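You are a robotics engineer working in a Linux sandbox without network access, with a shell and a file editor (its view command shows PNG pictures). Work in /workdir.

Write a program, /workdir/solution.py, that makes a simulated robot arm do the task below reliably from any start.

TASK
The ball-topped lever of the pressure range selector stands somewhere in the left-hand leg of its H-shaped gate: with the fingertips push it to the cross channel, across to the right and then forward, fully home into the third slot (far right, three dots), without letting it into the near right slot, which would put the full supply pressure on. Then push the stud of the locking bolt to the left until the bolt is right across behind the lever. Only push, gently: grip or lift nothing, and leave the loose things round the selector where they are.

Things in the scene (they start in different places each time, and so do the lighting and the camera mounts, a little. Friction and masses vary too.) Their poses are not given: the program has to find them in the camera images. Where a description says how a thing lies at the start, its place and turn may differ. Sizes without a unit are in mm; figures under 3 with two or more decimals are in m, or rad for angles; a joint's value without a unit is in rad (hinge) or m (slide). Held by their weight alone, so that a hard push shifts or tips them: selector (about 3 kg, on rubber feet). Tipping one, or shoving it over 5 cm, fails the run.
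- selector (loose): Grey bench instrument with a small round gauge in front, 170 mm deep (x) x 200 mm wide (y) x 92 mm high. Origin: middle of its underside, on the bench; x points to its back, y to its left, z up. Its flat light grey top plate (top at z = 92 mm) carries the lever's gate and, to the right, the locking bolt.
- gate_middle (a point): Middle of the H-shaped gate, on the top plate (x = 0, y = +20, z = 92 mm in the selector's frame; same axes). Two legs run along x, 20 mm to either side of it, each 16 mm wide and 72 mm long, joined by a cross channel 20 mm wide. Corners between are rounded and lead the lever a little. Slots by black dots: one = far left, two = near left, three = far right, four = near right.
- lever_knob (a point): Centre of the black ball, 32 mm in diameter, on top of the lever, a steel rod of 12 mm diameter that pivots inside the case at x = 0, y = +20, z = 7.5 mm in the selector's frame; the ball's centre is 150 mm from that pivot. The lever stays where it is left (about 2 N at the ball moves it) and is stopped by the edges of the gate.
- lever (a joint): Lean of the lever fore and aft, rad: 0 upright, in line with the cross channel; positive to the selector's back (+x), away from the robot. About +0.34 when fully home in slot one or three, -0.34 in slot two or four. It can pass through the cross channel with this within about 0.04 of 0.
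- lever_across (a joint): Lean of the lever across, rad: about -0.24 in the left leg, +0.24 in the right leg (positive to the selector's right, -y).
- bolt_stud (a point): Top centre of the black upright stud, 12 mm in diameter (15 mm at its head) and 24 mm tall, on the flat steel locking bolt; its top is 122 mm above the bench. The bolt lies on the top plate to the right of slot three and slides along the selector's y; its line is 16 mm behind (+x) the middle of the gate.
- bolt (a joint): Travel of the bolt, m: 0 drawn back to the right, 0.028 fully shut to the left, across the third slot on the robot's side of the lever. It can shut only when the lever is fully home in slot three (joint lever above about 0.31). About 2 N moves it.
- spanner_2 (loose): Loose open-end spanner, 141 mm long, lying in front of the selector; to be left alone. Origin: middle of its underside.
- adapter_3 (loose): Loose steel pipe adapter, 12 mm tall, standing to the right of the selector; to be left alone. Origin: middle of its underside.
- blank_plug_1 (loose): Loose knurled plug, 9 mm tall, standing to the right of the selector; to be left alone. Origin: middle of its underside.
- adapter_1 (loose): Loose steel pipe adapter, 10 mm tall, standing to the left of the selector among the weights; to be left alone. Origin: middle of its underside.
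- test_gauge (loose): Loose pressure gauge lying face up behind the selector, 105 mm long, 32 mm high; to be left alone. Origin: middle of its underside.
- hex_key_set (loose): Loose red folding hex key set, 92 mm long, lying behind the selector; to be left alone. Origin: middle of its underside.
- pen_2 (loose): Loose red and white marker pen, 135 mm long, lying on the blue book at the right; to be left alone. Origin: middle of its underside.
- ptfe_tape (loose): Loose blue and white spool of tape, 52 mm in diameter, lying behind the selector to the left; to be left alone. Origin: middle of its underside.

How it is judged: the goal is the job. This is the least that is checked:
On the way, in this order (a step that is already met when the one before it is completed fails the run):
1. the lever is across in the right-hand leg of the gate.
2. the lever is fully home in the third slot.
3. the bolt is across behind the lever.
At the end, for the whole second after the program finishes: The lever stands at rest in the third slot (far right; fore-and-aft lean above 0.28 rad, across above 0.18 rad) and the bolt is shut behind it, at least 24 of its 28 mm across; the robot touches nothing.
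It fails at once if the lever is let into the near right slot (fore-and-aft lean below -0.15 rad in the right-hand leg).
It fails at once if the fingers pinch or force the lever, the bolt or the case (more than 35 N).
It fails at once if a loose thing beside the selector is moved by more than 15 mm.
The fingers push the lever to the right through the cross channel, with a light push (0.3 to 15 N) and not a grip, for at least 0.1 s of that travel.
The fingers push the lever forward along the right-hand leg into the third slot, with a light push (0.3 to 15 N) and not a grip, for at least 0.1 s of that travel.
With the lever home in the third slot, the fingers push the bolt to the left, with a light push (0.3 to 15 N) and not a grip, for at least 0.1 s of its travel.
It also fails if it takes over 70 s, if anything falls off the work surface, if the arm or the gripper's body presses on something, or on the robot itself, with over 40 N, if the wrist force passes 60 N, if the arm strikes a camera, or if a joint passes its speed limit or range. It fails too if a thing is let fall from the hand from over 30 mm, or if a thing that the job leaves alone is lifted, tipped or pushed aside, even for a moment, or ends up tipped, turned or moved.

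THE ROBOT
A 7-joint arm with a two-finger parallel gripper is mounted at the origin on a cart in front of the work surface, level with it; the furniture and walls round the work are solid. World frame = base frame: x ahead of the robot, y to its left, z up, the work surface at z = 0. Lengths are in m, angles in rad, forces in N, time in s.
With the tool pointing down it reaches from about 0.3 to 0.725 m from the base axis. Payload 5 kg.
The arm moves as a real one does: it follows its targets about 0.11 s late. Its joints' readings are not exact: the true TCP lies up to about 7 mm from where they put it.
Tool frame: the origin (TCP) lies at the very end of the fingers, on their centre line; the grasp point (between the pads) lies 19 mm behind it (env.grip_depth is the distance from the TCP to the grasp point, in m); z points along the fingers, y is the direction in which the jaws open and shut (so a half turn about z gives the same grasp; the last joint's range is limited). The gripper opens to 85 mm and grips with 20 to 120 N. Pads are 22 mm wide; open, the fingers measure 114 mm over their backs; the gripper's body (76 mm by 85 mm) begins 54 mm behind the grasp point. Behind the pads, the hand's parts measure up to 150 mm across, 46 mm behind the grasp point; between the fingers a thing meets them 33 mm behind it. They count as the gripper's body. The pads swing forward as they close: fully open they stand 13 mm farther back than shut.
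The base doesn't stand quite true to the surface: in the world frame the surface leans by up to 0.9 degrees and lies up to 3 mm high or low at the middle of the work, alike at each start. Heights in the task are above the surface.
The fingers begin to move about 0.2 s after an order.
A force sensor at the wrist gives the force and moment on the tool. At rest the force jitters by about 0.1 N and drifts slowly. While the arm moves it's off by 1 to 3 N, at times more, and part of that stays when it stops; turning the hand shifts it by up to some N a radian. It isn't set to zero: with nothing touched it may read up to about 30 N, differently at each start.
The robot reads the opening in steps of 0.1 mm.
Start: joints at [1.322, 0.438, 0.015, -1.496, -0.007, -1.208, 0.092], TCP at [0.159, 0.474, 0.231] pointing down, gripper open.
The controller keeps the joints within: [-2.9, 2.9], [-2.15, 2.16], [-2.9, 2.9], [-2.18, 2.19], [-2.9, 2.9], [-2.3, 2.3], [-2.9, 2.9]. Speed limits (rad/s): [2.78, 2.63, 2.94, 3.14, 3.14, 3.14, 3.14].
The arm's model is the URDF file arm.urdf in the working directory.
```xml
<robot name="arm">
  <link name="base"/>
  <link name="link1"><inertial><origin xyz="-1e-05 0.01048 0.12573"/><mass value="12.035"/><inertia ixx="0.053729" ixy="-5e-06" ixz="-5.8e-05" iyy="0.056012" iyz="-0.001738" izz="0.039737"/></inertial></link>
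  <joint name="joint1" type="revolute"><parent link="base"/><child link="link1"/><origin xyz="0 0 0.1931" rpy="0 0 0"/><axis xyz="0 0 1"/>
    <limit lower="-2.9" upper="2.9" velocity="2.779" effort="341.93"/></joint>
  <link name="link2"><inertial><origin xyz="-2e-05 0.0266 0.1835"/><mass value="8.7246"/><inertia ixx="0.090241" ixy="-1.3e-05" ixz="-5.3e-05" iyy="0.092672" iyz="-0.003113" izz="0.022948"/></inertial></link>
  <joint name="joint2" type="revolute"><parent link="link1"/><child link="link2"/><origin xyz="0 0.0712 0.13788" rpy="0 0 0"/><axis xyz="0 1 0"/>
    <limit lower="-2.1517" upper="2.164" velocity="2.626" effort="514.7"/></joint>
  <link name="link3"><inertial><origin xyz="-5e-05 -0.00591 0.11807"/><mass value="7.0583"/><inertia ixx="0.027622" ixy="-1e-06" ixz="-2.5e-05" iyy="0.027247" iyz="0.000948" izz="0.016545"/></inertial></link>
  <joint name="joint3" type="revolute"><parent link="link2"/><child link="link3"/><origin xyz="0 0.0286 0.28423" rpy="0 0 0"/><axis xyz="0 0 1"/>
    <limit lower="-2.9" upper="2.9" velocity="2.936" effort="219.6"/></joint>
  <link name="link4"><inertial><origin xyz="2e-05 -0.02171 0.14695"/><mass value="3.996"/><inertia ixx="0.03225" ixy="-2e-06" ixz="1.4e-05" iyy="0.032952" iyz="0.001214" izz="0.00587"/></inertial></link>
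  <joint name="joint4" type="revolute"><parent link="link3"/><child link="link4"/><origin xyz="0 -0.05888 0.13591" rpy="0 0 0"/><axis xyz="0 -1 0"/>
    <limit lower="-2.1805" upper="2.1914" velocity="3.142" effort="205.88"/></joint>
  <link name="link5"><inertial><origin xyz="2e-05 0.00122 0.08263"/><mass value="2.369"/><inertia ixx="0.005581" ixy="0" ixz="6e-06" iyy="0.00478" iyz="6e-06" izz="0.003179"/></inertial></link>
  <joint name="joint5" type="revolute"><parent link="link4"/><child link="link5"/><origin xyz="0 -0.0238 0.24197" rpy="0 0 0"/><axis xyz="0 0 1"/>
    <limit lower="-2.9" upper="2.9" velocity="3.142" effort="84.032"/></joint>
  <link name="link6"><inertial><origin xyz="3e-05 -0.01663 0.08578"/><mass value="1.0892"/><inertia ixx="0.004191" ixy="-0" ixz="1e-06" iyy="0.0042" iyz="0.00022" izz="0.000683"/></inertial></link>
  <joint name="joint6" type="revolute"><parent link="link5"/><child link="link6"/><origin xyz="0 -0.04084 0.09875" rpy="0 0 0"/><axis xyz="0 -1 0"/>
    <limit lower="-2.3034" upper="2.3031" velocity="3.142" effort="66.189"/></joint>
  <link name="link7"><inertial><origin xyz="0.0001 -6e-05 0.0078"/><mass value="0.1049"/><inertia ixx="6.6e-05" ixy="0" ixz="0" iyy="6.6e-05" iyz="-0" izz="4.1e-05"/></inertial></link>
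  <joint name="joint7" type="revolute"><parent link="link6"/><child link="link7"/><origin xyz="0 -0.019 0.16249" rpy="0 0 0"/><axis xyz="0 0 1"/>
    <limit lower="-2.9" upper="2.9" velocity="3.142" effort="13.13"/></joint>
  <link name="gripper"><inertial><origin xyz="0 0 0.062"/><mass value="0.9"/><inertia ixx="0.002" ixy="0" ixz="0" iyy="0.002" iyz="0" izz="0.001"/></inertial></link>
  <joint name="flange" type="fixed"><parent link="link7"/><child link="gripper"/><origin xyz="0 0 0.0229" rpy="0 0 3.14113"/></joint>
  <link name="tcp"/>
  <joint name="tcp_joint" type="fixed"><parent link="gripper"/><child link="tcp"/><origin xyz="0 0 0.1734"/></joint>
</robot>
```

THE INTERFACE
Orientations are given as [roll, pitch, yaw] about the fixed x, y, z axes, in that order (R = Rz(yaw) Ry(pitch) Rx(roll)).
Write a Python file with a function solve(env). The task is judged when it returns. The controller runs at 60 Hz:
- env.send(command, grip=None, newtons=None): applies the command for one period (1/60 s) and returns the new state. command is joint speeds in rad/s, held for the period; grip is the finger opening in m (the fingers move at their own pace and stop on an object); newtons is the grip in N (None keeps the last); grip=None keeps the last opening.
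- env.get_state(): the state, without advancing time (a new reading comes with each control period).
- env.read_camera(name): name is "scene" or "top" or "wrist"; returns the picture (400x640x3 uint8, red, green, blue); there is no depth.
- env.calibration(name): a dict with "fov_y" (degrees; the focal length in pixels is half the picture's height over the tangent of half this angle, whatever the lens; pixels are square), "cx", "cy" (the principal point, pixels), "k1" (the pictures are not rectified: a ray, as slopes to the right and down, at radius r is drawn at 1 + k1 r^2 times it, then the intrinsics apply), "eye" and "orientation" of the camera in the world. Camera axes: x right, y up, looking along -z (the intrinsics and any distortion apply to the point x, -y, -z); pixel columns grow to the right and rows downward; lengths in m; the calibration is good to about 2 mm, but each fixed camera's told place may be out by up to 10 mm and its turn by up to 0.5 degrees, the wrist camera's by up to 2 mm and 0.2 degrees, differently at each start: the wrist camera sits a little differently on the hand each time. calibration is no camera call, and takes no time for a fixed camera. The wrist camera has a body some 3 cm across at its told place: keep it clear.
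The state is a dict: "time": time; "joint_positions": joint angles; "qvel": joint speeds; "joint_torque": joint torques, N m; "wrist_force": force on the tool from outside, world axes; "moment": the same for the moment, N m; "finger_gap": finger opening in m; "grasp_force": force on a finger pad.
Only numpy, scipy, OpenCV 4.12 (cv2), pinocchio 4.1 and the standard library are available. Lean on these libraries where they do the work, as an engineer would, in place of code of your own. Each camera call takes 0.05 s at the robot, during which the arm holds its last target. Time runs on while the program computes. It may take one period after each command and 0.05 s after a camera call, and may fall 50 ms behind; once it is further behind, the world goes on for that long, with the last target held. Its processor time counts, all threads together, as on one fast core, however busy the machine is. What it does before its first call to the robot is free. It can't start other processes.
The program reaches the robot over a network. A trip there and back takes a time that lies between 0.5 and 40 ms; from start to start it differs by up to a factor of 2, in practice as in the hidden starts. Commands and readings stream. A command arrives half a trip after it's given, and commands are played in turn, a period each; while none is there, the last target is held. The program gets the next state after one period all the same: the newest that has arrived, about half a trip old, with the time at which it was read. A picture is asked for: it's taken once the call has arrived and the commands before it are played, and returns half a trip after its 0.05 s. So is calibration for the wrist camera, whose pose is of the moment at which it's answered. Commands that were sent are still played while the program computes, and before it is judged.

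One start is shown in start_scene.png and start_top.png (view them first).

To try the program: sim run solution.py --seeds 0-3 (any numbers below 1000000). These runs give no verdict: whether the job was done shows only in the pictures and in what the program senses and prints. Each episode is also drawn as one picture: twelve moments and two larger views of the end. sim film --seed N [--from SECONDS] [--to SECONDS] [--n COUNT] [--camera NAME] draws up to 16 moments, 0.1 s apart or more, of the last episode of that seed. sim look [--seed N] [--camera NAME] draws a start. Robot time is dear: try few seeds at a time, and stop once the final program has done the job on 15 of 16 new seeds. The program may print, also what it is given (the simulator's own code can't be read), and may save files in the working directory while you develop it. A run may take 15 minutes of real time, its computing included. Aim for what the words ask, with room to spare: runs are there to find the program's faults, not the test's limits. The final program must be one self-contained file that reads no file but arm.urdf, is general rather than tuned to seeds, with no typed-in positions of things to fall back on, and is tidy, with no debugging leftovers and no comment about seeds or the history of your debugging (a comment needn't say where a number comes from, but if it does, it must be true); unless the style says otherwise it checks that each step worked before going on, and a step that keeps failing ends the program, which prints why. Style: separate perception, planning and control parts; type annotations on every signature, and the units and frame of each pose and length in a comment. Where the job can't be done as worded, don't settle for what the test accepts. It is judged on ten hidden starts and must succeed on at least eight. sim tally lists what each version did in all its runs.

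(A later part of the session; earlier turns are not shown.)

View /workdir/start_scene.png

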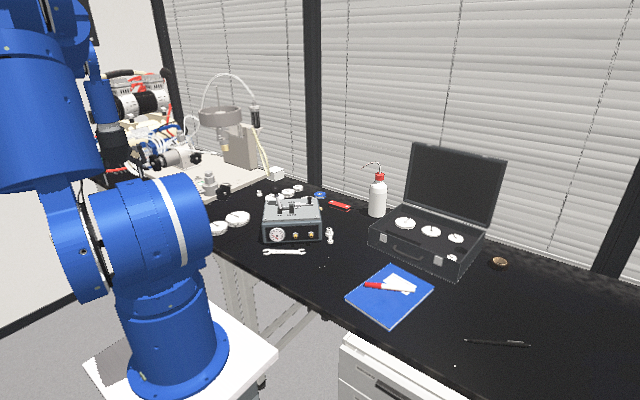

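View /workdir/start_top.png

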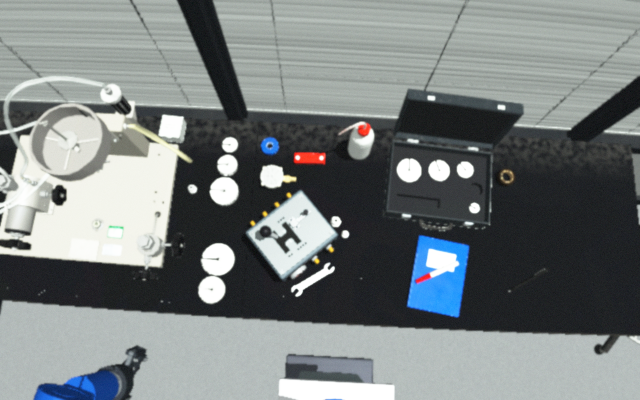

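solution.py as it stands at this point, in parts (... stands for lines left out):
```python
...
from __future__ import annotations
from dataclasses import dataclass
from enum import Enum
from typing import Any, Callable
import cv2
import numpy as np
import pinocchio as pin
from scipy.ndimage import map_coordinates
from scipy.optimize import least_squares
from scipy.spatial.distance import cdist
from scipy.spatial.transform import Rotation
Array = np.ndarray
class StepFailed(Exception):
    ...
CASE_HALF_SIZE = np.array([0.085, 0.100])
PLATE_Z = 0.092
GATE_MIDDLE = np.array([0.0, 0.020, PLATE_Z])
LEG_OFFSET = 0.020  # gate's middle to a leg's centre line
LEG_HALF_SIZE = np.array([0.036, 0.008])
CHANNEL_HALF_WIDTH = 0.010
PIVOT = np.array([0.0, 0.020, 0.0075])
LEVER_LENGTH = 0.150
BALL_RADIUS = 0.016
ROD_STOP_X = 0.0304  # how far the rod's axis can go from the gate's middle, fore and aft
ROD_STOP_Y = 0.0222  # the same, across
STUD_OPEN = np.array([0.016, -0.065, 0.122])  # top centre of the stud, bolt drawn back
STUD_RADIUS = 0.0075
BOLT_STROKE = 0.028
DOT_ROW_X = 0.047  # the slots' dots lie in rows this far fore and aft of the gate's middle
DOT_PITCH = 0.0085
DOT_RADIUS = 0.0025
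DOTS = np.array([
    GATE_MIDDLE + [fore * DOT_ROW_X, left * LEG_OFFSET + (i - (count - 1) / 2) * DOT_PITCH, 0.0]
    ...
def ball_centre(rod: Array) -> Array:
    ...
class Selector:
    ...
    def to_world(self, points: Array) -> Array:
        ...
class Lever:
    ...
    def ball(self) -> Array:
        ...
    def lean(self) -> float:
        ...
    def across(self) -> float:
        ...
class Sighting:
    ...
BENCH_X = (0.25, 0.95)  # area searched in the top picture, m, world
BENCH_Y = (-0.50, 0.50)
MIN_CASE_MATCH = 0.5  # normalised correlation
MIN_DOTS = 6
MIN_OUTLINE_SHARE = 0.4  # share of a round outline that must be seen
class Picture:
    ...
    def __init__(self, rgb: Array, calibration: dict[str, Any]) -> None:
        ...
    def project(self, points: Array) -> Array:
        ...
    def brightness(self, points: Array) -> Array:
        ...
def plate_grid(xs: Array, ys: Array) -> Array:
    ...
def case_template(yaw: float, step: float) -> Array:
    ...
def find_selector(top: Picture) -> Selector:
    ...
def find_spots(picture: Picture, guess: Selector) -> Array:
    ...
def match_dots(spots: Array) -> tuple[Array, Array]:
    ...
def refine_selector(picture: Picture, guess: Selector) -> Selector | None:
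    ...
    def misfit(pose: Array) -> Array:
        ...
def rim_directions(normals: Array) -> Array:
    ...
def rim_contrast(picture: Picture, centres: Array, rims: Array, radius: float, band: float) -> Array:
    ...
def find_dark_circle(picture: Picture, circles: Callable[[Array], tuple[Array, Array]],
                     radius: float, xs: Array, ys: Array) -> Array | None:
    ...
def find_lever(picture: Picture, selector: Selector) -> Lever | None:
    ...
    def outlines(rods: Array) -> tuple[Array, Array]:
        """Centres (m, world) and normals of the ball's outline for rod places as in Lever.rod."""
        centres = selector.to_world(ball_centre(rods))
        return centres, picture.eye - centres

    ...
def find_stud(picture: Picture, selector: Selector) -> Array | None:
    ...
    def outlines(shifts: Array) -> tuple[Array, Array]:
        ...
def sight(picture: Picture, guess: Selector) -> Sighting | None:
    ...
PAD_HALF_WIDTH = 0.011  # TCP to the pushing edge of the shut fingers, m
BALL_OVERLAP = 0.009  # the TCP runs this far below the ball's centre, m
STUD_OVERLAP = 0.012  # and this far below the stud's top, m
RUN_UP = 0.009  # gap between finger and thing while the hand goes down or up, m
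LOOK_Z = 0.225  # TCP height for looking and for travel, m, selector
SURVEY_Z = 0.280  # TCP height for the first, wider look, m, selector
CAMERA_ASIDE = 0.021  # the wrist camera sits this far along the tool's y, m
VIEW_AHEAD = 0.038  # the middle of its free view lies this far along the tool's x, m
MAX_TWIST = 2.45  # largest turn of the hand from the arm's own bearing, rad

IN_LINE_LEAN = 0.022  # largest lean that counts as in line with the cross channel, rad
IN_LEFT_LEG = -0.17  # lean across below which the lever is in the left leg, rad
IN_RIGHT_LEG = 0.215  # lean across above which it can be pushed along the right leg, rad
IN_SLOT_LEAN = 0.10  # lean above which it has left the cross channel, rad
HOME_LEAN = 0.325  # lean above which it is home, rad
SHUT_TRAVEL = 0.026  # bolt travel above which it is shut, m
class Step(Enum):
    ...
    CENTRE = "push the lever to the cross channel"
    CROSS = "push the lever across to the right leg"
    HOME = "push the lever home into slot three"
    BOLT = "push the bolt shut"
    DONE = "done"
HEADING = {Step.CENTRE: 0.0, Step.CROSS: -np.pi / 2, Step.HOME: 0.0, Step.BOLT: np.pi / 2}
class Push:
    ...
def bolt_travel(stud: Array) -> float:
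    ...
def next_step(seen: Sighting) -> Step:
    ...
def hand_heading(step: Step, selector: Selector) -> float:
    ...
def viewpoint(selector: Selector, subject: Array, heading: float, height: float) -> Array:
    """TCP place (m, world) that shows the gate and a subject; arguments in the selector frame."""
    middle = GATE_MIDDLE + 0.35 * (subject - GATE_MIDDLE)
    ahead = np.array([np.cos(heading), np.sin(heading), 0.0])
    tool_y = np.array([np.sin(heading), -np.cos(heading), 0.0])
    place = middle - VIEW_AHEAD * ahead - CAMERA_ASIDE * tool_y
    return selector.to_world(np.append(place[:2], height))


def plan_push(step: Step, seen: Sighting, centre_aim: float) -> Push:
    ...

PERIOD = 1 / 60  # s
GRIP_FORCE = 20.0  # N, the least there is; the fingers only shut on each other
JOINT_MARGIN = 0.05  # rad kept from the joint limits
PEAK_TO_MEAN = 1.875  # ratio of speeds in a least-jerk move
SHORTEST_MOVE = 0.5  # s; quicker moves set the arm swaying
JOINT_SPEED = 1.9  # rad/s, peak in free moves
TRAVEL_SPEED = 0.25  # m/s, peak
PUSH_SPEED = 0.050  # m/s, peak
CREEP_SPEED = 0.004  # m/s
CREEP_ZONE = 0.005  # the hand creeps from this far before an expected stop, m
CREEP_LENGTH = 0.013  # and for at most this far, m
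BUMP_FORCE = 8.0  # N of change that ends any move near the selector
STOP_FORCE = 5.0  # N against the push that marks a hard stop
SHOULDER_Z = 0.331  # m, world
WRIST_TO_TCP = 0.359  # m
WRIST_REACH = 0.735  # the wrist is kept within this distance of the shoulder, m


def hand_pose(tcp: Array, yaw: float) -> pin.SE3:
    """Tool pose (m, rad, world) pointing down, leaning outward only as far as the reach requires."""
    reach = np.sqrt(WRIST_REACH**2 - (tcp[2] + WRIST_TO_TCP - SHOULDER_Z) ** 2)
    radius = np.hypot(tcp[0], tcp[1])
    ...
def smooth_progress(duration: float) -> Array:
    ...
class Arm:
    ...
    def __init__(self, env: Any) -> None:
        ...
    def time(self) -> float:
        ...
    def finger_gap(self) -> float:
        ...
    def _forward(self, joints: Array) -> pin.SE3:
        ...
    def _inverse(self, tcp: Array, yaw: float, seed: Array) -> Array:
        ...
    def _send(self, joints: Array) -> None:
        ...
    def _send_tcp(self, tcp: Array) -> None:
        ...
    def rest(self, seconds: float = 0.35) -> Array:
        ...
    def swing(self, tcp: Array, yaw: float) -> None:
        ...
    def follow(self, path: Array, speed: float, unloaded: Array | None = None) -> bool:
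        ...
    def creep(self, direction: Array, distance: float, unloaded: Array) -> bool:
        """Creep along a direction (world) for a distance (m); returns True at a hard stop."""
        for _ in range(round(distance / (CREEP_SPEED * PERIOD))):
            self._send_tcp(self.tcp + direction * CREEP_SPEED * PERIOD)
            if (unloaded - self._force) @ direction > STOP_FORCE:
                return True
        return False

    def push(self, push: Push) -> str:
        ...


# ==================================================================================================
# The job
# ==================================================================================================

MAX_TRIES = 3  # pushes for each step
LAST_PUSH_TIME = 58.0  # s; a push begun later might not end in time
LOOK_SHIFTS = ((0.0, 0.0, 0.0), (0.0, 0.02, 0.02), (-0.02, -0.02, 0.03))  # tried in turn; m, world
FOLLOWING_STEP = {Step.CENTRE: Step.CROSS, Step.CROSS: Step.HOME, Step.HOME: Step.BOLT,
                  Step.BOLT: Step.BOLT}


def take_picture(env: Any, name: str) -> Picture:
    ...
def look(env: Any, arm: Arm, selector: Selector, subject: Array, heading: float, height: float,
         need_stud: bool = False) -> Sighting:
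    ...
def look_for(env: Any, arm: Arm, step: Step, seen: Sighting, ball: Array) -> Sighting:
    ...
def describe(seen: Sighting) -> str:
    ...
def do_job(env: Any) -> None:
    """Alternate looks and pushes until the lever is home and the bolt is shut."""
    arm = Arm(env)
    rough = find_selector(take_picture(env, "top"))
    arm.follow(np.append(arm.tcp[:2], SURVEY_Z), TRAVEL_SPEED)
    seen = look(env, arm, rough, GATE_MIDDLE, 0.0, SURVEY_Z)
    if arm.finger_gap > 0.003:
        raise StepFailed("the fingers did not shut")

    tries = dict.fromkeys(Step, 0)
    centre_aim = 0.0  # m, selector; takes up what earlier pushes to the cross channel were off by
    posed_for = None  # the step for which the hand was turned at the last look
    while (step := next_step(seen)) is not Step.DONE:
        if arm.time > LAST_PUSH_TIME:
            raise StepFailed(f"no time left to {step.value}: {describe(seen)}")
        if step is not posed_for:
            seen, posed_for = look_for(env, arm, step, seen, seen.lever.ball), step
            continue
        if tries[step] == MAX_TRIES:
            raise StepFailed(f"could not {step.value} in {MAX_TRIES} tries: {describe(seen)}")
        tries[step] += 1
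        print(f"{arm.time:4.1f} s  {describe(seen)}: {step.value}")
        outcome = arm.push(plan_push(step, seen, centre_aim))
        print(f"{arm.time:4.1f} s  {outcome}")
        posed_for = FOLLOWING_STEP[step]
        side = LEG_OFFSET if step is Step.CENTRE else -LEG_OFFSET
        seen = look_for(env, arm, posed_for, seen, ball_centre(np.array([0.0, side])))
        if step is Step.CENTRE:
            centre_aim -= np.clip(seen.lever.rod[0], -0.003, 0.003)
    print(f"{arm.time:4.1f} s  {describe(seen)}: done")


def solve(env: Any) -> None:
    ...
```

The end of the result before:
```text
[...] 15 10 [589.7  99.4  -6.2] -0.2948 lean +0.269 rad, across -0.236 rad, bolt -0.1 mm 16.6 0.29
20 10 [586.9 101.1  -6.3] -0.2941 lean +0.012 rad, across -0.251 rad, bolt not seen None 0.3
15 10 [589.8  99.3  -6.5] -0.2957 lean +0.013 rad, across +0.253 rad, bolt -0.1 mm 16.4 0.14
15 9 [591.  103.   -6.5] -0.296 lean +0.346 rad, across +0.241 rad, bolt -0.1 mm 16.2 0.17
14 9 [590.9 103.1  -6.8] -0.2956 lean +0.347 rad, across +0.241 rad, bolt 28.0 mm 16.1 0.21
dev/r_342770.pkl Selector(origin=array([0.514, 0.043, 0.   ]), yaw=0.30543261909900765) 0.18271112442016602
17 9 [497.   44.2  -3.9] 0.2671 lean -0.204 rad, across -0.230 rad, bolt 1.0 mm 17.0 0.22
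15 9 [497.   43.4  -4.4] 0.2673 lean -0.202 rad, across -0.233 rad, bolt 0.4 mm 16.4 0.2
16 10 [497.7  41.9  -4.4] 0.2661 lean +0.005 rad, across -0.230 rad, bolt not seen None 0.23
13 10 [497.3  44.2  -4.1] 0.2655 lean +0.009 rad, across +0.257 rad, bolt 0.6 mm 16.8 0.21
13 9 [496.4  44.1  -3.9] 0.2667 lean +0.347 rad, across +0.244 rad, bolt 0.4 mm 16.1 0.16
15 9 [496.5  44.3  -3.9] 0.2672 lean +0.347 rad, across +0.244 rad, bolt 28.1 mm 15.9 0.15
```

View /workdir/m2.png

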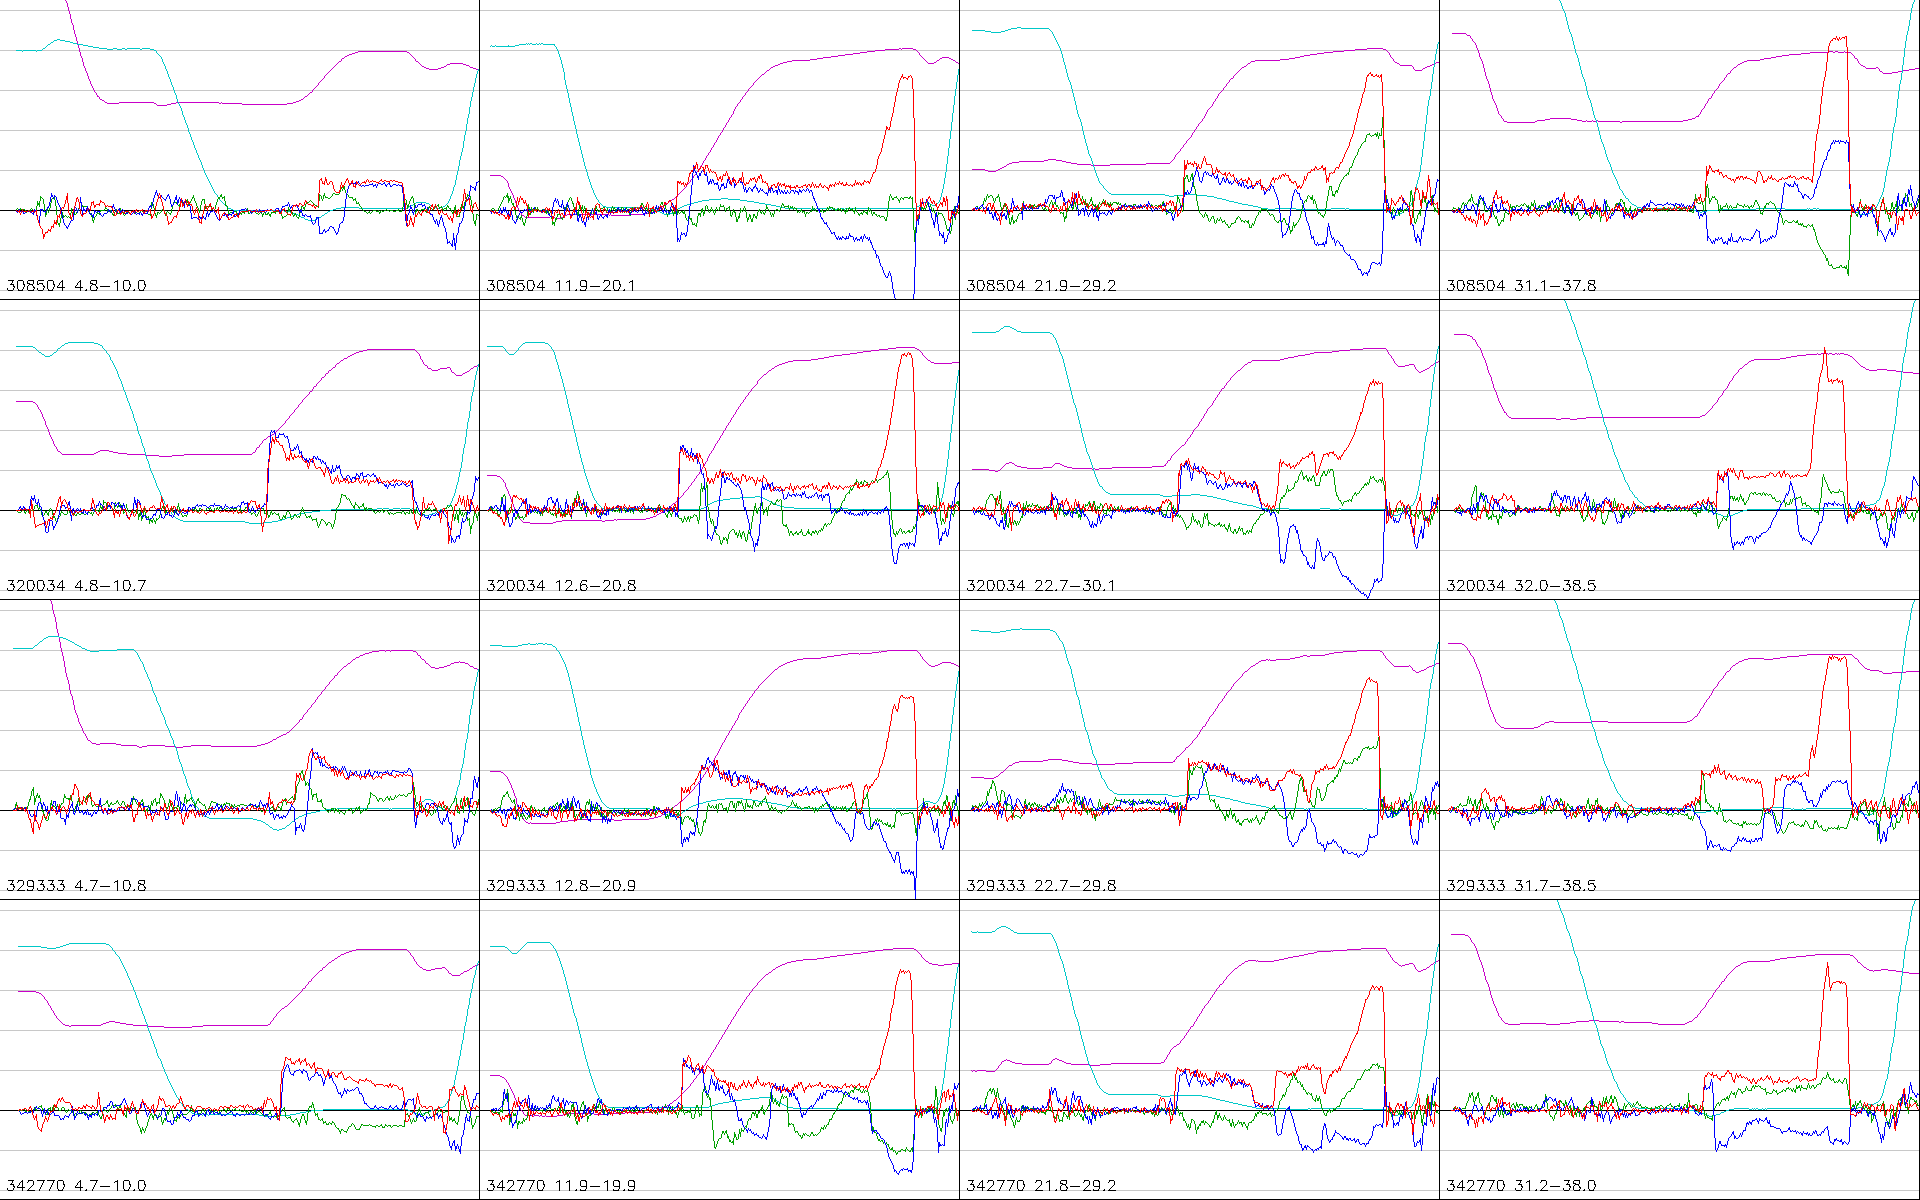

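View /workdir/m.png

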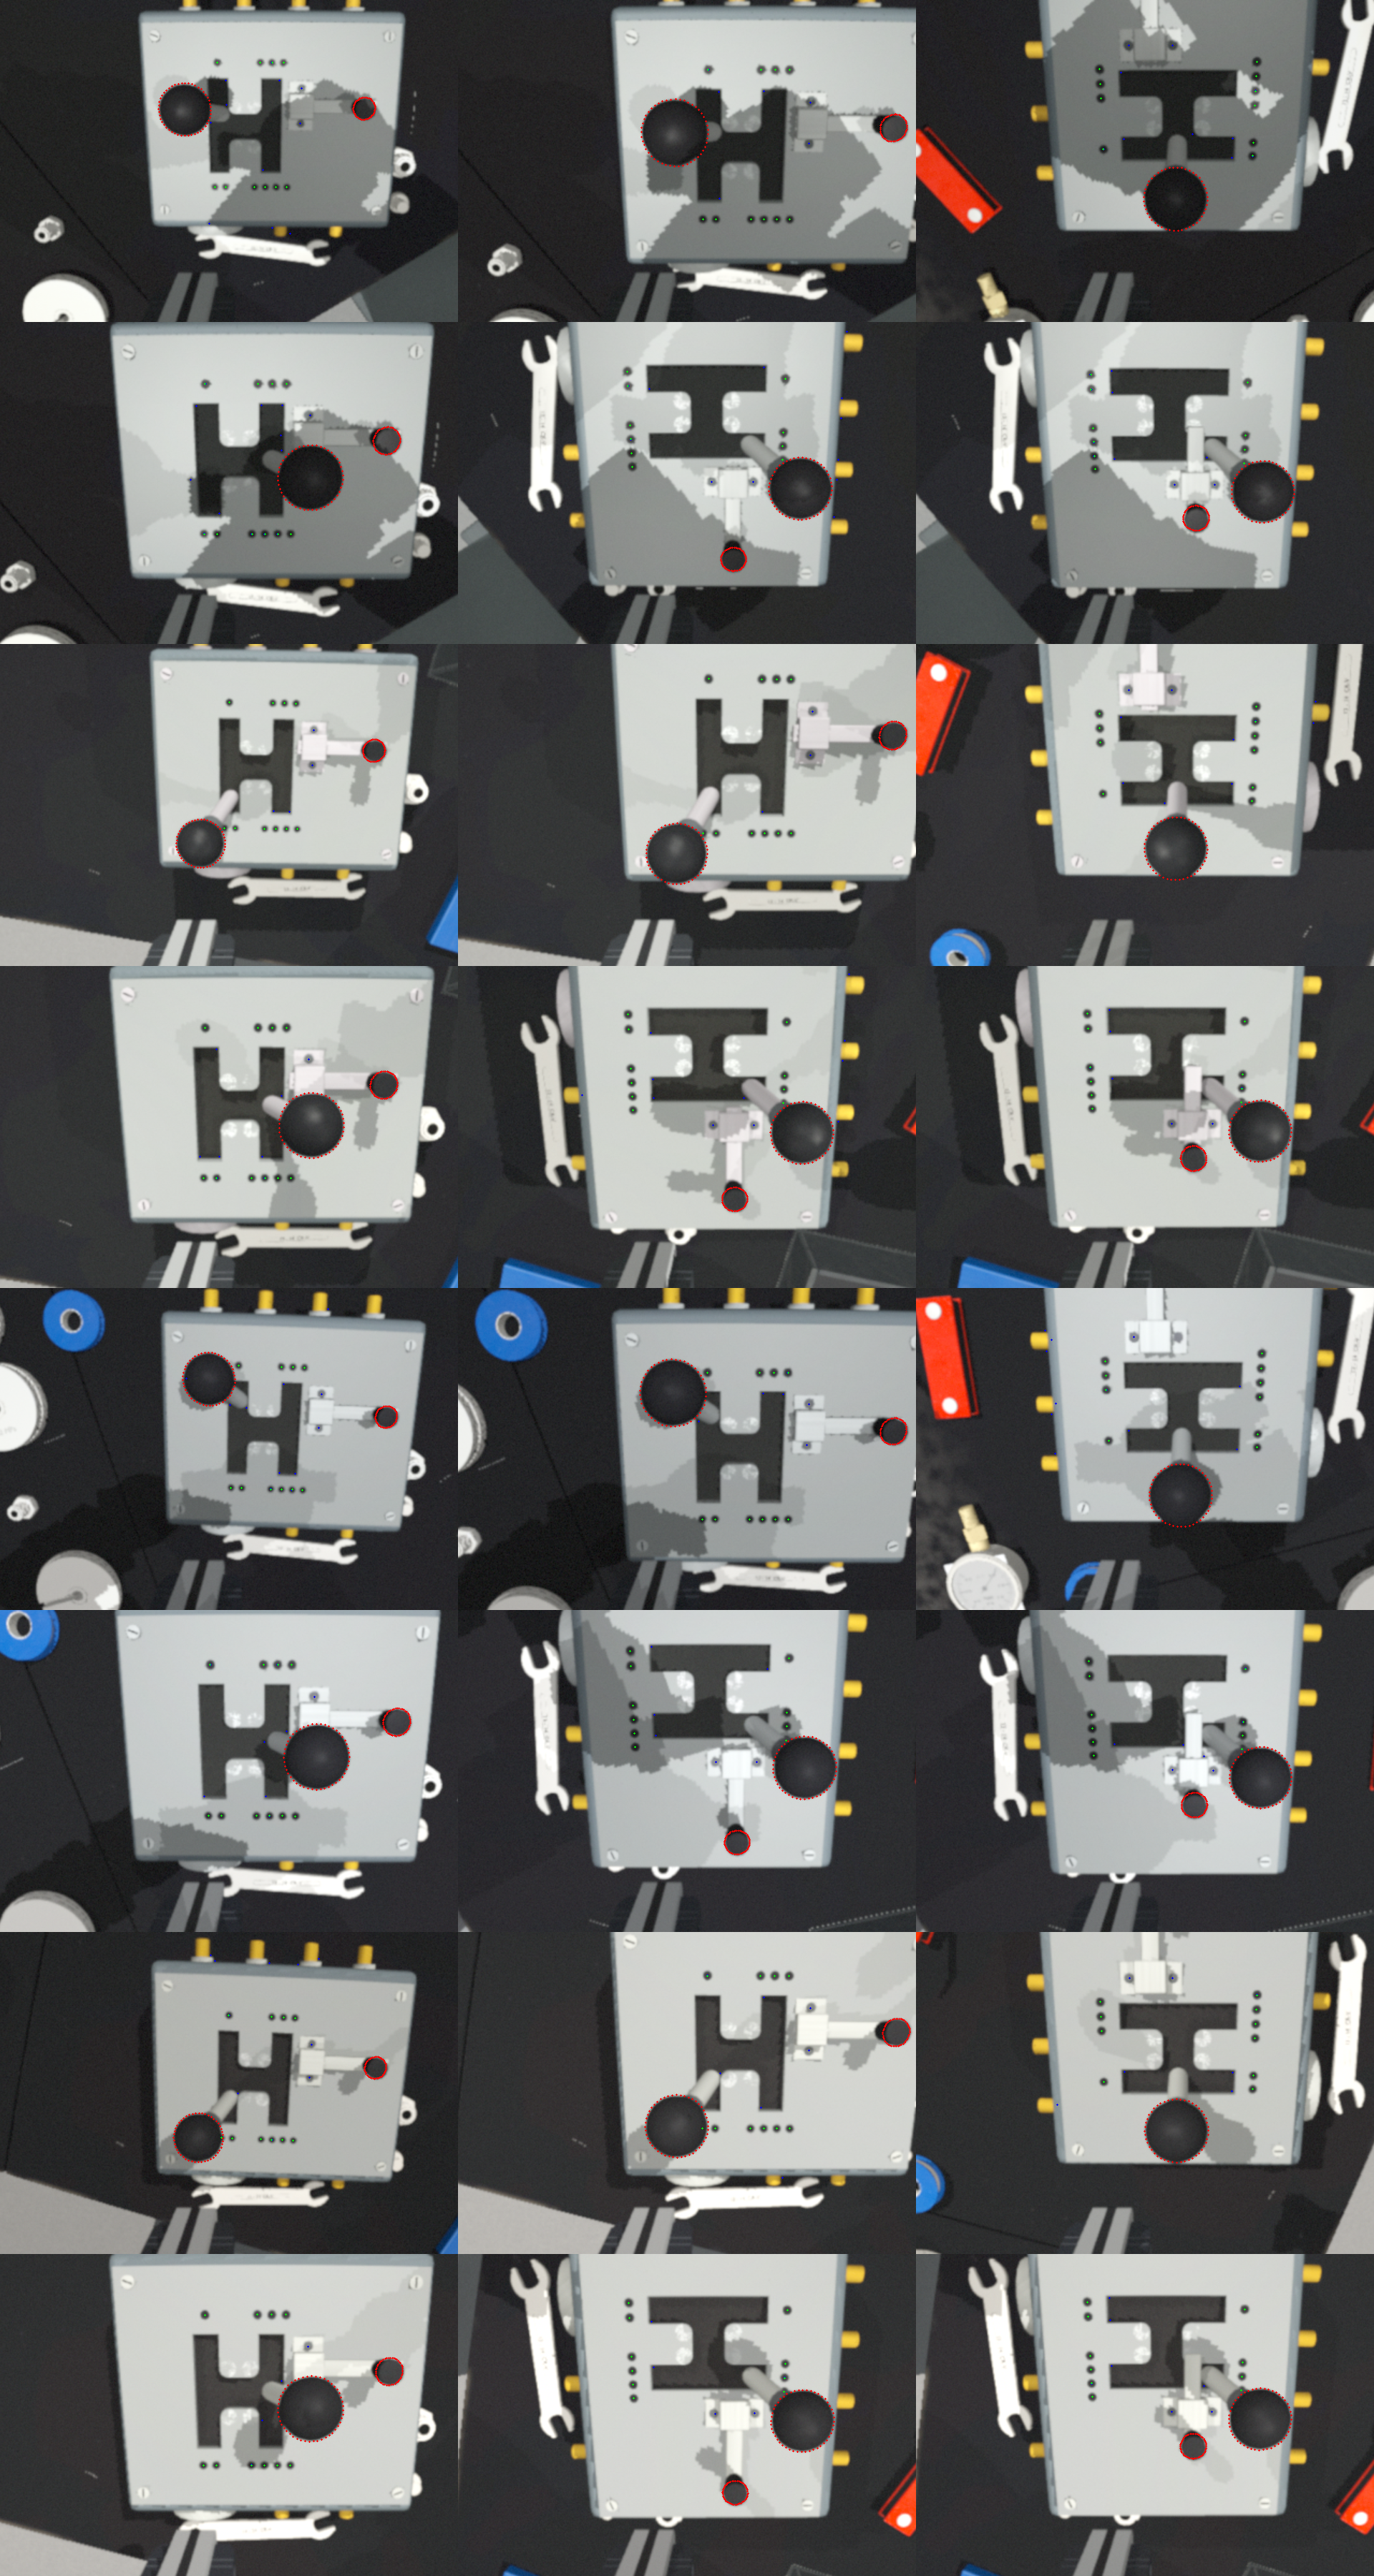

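```bash
cd /workdir; sed -i 's/^BUMP_FORCE = 8.0/BUMP_FORCE = 9.0/; s/^MAX_TWIST = 2.45/MAX_TWIST = 2.5/' solution.py
sed 's/^MAX_TWIST = 2.5/MAX_TWIST = 1.7/; s/^WRIST_REACH = 0.735/WRIST_REACH = 0.69/; s/centre_aim = 0.0 /centre_aim = -0.0035 /' solution.py > dev/forced.py; sim run dev/forced.py --seeds 9,6; awk 'length>100' solution.py
```

View /workdir/pics/film_10_27.png

```text
seed 9: ran (49.99 s, 0.49 s of it while the program computed)
  peaks (forces smoothed over 0.04 s; joint_speed as a share of its limit): {'wrist_N': 8.22, 'joint_speed': 0.59}
  printed:
     4.7 s  lean +0.137 rad, across -0.232 rad, bolt 2.9 mm: push the lever to the cross channel
    10.2 s  went the planned distance
    14.4 s  lean -0.025 rad, across -0.235 rad, bolt 3.0 mm: push the lever to the cross channel
    18.6 s  went the planned distance
    20.6 s  lean -0.004 rad, across -0.234 rad, bolt 2.8 mm: push the lever across to the right leg
    29.7 s  felt the stop
    31.6 s  lean -0.005 rad, across +0.255 rad, bolt 3.1 mm: push the lever home into slot three
    39.0 s  felt the stop
    40.9 s  lean +0.346 rad, across +0.240 rad, bolt 3.0 mm: push the bolt shut
    47.6 s  felt the stop
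    48.6 s  lean +0.346 rad, across +0.241 rad, bolt 27.4 mm: done
seed 6: ran (51.6 s, 0.93 s of it while the program computed)
  peaks (forces smoothed over 0.04 s; joint_speed as a share of its limit): {'wrist_N': 8.47, 'joint_speed': 0.59}
  printed:
     4.7 s  lean +0.306 rad, across -0.237 rad, bolt 2.7 mm: push the lever to the cross channel
    11.5 s  went the planned distance
    15.7 s  lean -0.030 rad, across -0.251 rad, bolt 2.6 mm: push the lever to the cross channel
    19.9 s  went the planned distance
    21.9 s  lean -0.003 rad, across -0.251 rad, bolt 2.6 mm: push the lever across to the right leg
    31.1 s  felt the stop
    33.0 s  lean -0.004 rad, across +0.256 rad, bolt 2.7 mm: push the lever home into slot three
    40.4 s  felt the stop
    42.3 s  lean +0.347 rad, across +0.239 rad, bolt 2.7 mm: push the bolt shut
    49.1 s  felt the stop
    50.1 s  lean +0.347 rad, across +0.241 rad, bolt 28.0 mm: done
seed 6 drawn, picture: /workdir/pics/film_12_6.png
seed 9 drawn, picture: /workdir/pics/film_12_9.png
2 run
    """Ball's centre (m, selector) for the rod crossing the plate at (x, y), m from gate's middle."""
    """The light case and its dark gate on the dark bench, at a yaw (rad, world); step: m a pixel."""
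    return np.column_stack([xs[0] + rows * step, ys[0] + columns * step, np.full(len(rows), PLATE_Z)])
def rim_contrast(picture: Picture, centres: Array, rims: Array, radius: float, band: float) -> Array:
    """Heading of the tool's x (rad, selector) for a step; a half turn away if the wrist needs it."""
    """Tool pose (m, rad, world) pointing down, leaning outward only as far as the reach requires."""
        duration = max(PEAK_TO_MEAN * abs(goal - start).max() / JOINT_SPEED, 3.2 * np.sqrt(distance))
            self._send_tcp(np.array([np.interp(share * along[-1], along, axis) for axis in points.T]))
                path = np.vstack([path[remaining > CREEP_ZONE], path[-1] - CREEP_ZONE * push.direction])
    """Look with the hand turned as it will push in a step; ball: its expected centre, m, selector."""
```

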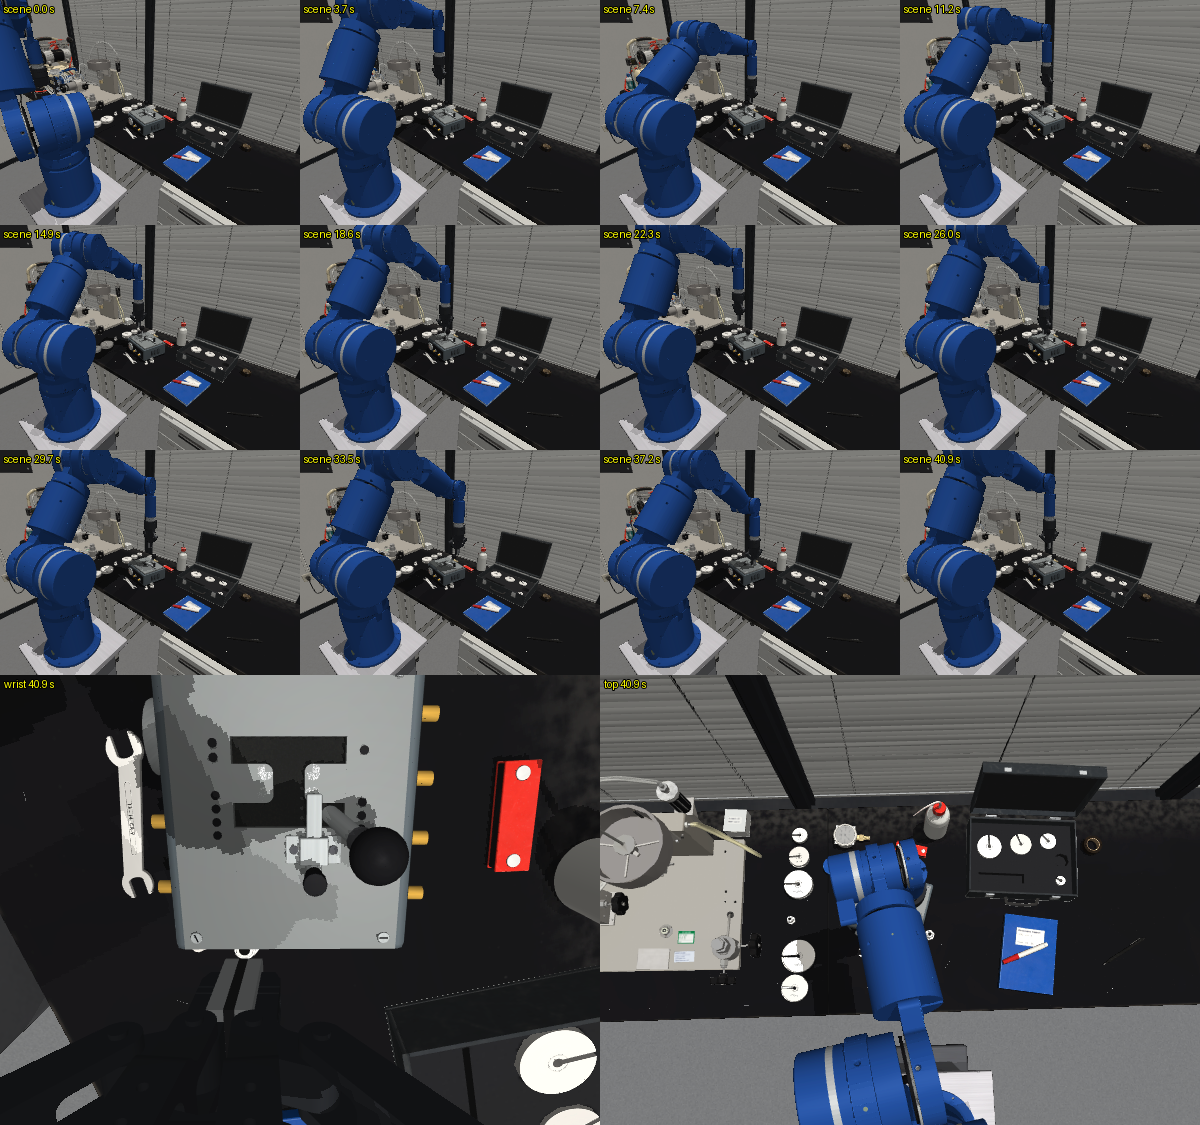

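```bash
cd /workdir; python - <<'E'
s=open('solution.py').read()
def r(a,b):
    global s
    assert a in s,a
    s=s.replace(a,b)
r("for the rod crossing the plate at (x, y), m from gate's middle.","for rod places as in Lever.rod.")
r("The light case and its dark gate on the dark bench, at a yaw (rad, world); step: m a pixel.","The light case and its dark gate from above, at a yaw (rad, world); step: m a pixel.")
r("    return np.column_stack([xs[0] + rows * step, ys[0] + columns * step, np.full(len(rows), PLATE_Z)])","    heights = np.full(len(rows), PLATE_Z)\n    return np.column_stack([xs[0] + rows * step, ys[0] + columns * step, heights])")
r("radius: float, band: float) -> Array:","radius: float,\n                 band: float) -> Array:")
r("for a step; a half turn away if the wrist needs it.","for a step, half turned if the wrist needs it.")
r("leaning outward only as far as the reach requires.","leaning outward only as far as reach needs.")
r("        duration = max(PEAK_TO_MEAN * abs(goal - start).max() / JOINT_SPEED, 3.2 * np.sqrt(distance))","        duration = max(PEAK_TO_MEAN * abs(goal - start).max() / JOINT_SPEED,\n                       SWING_TIME * np.sqrt(distance))")
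r("TRAVEL_SPEED = 0.25","SWING_TIME = 3.2  # s for a free move of 1 m; shorter ones keep the same acceleration\nTRAVEL_SPEED = 0.25")
r("            self._send_tcp(np.array([np.interp(share * along[-1], along, axis) for axis in points.T]))","            covered = share * along[-1]\n            self._send_tcp(np.array([np.interp(covered, along, axis) for axis in points.T]))")
r("                path = np.vstack([path[remaining > CREEP_ZONE], path[-1] - CREEP_ZONE * push.direction])","                creep_start = path[-1] - CREEP_ZONE * push.direction\n                path = np.vstack([path[remaining > CREEP_ZONE], creep_start])")
r("Look with the hand turned as it will push in a step; ball: its expected centre, m, selector.","Look with the hand turned for a step's push; ball: its expected centre, m, selector.")
r("LAST_PUSH_TIME = 58.0","LAST_PUSH_TIME = 57.0")
r("# N of change that ends any move near the selector","# N of change that ends a descent or a push")
r('''"""TCP place (m, world) that shows the gate and a subject; arguments in the selector frame."""''','''"""TCP place (m, world) that shows the gate and a subject (m, rad, selector, as the rest)."""''')
r("(m, rad, selector, as the rest)","(inputs: m, rad, selector)")
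r('''"""Creep along a direction (world) for a distance (m); returns True at a hard stop."""''','''"""Creep up to a distance (m) along a direction (world); returns True at a hard stop."""''')
r("# how far the rod's axis can go from the gate's middle, fore and aft","# how far the rod's axis can go from the gate's middle, fore and aft")
open('solution.py','w').write(s)
E
awk 'length>100' solution.py; sim run solution.py --seeds 1000-1007
```

```text
seed 1000: ran (58.66 s, 1.97 s of it while the program computed)
  peaks (forces smoothed over 0.04 s; joint_speed as a share of its limit): {'wrist_N': 1.38, 'joint_speed': 0.59}
  printed:
    stopped: no time left to push the lever across to the right leg: lean +0.021 rad, across -0.244 rad, bolt 0.8 mm
seed 1001: ran (41.3 s, 0.47 s of it while the program computed)
  peaks (forces smoothed over 0.04 s; joint_speed as a share of its limit): {'wrist_N': 8.5, 'joint_speed': 0.59}
  printed:
     4.7 s  lean -0.255 rad, across -0.240 rad, bolt 2.4 mm: push the lever to the cross channel
    10.3 s  went the planned distance
    12.3 s  lean +0.001 rad, across -0.250 rad, bolt not seen: push the lever across to the right leg
    20.6 s  felt the stop
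    22.6 s  lean +0.017 rad, across +0.258 rad, bolt 2.7 mm: push the lever home into slot three
    30.0 s  felt the stop
    32.0 s  lean +0.346 rad, across +0.243 rad, bolt 2.6 mm: push the bolt shut
    38.9 s  felt the stop
    39.9 s  lean +0.346 rad, across +0.243 rad, bolt 28.2 mm: done
seed 1002: ran (39.7 s, 0.52 s of it while the program computed)
  peaks (forces smoothed over 0.04 s; joint_speed as a share of its limit): {'wrist_N': 9.57, 'joint_speed': 0.59}
  printed:
     4.8 s  lean -0.094 rad, across -0.239 rad, bolt 0.4 mm: push the lever to the cross channel
     9.4 s  went the planned distance
    11.2 s  lean +0.008 rad, across -0.237 rad, bolt not seen: push the lever across to the right leg
    19.4 s  felt the stop
    21.2 s  lean +0.008 rad, across +0.255 rad, bolt 0.6 mm: push the lever home into slot three
    28.7 s  felt the stop
    30.6 s  lean +0.347 rad, across +0.239 rad, bolt 0.6 mm: push the bolt shut
    37.2 s  felt the stop
    38.2 s  lean +0.347 rad, across +0.239 rad, bolt 27.9 mm: done
seed 1003: ran (41.23 s, 0.61 s of it while the program computed)
  peaks (forces smoothed over 0.04 s; joint_speed as a share of its limit): {'wrist_N': 8.05, 'joint_speed': 0.59}
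  printed:
     4.8 s  lean +0.160 rad, across -0.232 rad, bolt 1.3 mm: push the lever to the cross channel
    10.3 s  went the planned distance
    12.2 s  lean +0.004 rad, across -0.242 rad, bolt not seen: push the lever across to the right leg
    20.5 s  felt the stop
    22.4 s  lean +0.005 rad, across +0.258 rad, bolt 1.1 mm: push the lever home into slot three
    29.9 s  felt the stop
    31.9 s  lean +0.345 rad, across +0.239 rad, bolt 1.0 mm: push the bolt shut
    38.8 s  felt the stop
    39.8 s  lean +0.345 rad, across +0.239 rad, bolt 28.0 mm: done
seed 1004: ran (40.81 s, 0.61 s of it while the program computed)
  peaks (forces smoothed over 0.04 s; joint_speed as a share of its limit): {'wrist_N': 9.48, 'joint_speed': 0.59}
  printed:
     4.6 s  lean +0.080 rad, across -0.233 rad, bolt 0.3 mm: push the lever to the cross channel
     9.6 s  went the planned distance
    11.6 s  lean +0.004 rad, across -0.236 rad, bolt not seen: push the lever across to the right leg
    19.9 s  felt the stop
    21.8 s  lean +0.004 rad, across +0.256 rad, bolt 0.3 mm: push the lever home into slot three
    29.5 s  felt the stop
    31.4 s  lean +0.346 rad, across +0.240 rad, bolt 0.2 mm: push the bolt shut
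    38.3 s  felt the stop
    39.3 s  lean +0.346 rad, across +0.240 rad, bolt 27.9 mm: done
seed 1005: ran (47.93 s, 0.59 s of it while the program computed)
  peaks (forces smoothed over 0.04 s; joint_speed as a share of its limit): {'wrist_N': 8.86, 'joint_speed': 0.59}
  printed:
     4.6 s  lean +0.211 rad, across -0.232 rad, bolt 0.3 mm: push the lever to the cross channel
    10.4 s  went the planned distance
    14.3 s  lean +0.025 rad, across -0.241 rad, bolt 0.4 mm: push the lever to the cross channel
    19.1 s  went the planned distance
    21.1 s  lean -0.001 rad, across -0.242 rad, bolt not seen: push the lever across to the right leg
    28.6 s  felt the stop
    30.5 s  lean +0.000 rad, across +0.255 rad, bolt 0.7 mm: push the lever home into slot three
    37.3 s  felt the stop
    39.3 s  lean +0.348 rad, across +0.241 rad, bolt 0.6 mm: push the bolt shut
    45.5 s  felt the stop
    46.5 s  lean +0.347 rad, across +0.240 rad, bolt 27.6 mm: done
seed 1006: ran (58.95 s, 2.08 s of it while the program computed)
  peaks (forces smoothed over 0.04 s; joint_speed as a share of its limit): {'wrist_N': 2.56, 'joint_speed': 0.59}
  printed:
     4.8 s  lean +0.188 rad, across -0.241 rad, bolt 1.4 mm: push the lever to the cross channel
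    10.4 s  went the planned distance
    stopped: no time left to push the lever to the cross channel: lean +0.022 rad, across -0.250 rad, bolt not seen
seed 1007: ran (47.57 s, 0.88 s of it while the program computed)
  peaks (forces smoothed over 0.04 s; joint_speed as a share of its limit): {'wrist_N': 7.92, 'joint_speed': 0.59}
  printed:
     4.7 s  lean +0.059 rad, across -0.232 rad, bolt 1.6 mm: push the lever to the cross channel
     9.6 s  went the planned distance
    13.7 s  lean +0.024 rad, across -0.235 rad, bolt 1.6 mm: push the lever to the cross channel
    18.5 s  went the planned distance
    20.4 s  lean +0.000 rad, across -0.235 rad, bolt not seen: push the lever across to the right leg
    28.0 s  felt the stop
    29.9 s  lean +0.000 rad, across +0.256 rad, bolt 1.7 mm: push the lever home into slot three
    36.8 s  felt the stop
    38.8 s  lean +0.346 rad, across +0.241 rad, bolt 1.9 mm: push the bolt shut
    45.1 s  felt the stop
    46.1 s  lean +0.347 rad, across +0.241 rad, bolt 27.9 mm: done
seed 1000 drawn, picture: /workdir/pics/film_20_1000.png
seed 1001 drawn, picture: /workdir/pics/film_20_1001.png
seed 1002 drawn, picture: /workdir/pics/film_20_1002.png
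seed 1003 drawn, picture: /workdir/pics/film_20_1003.png
seed 1004 drawn, picture: /workdir/pics/film_20_1004.png
seed 1005 drawn, picture: /workdir/pics/film_20_1005.png
seed 1006 drawn, picture: /workdir/pics/film_20_1006.png
seed 1007 drawn, picture: /workdir/pics/film_20_1007.png
8 run
```

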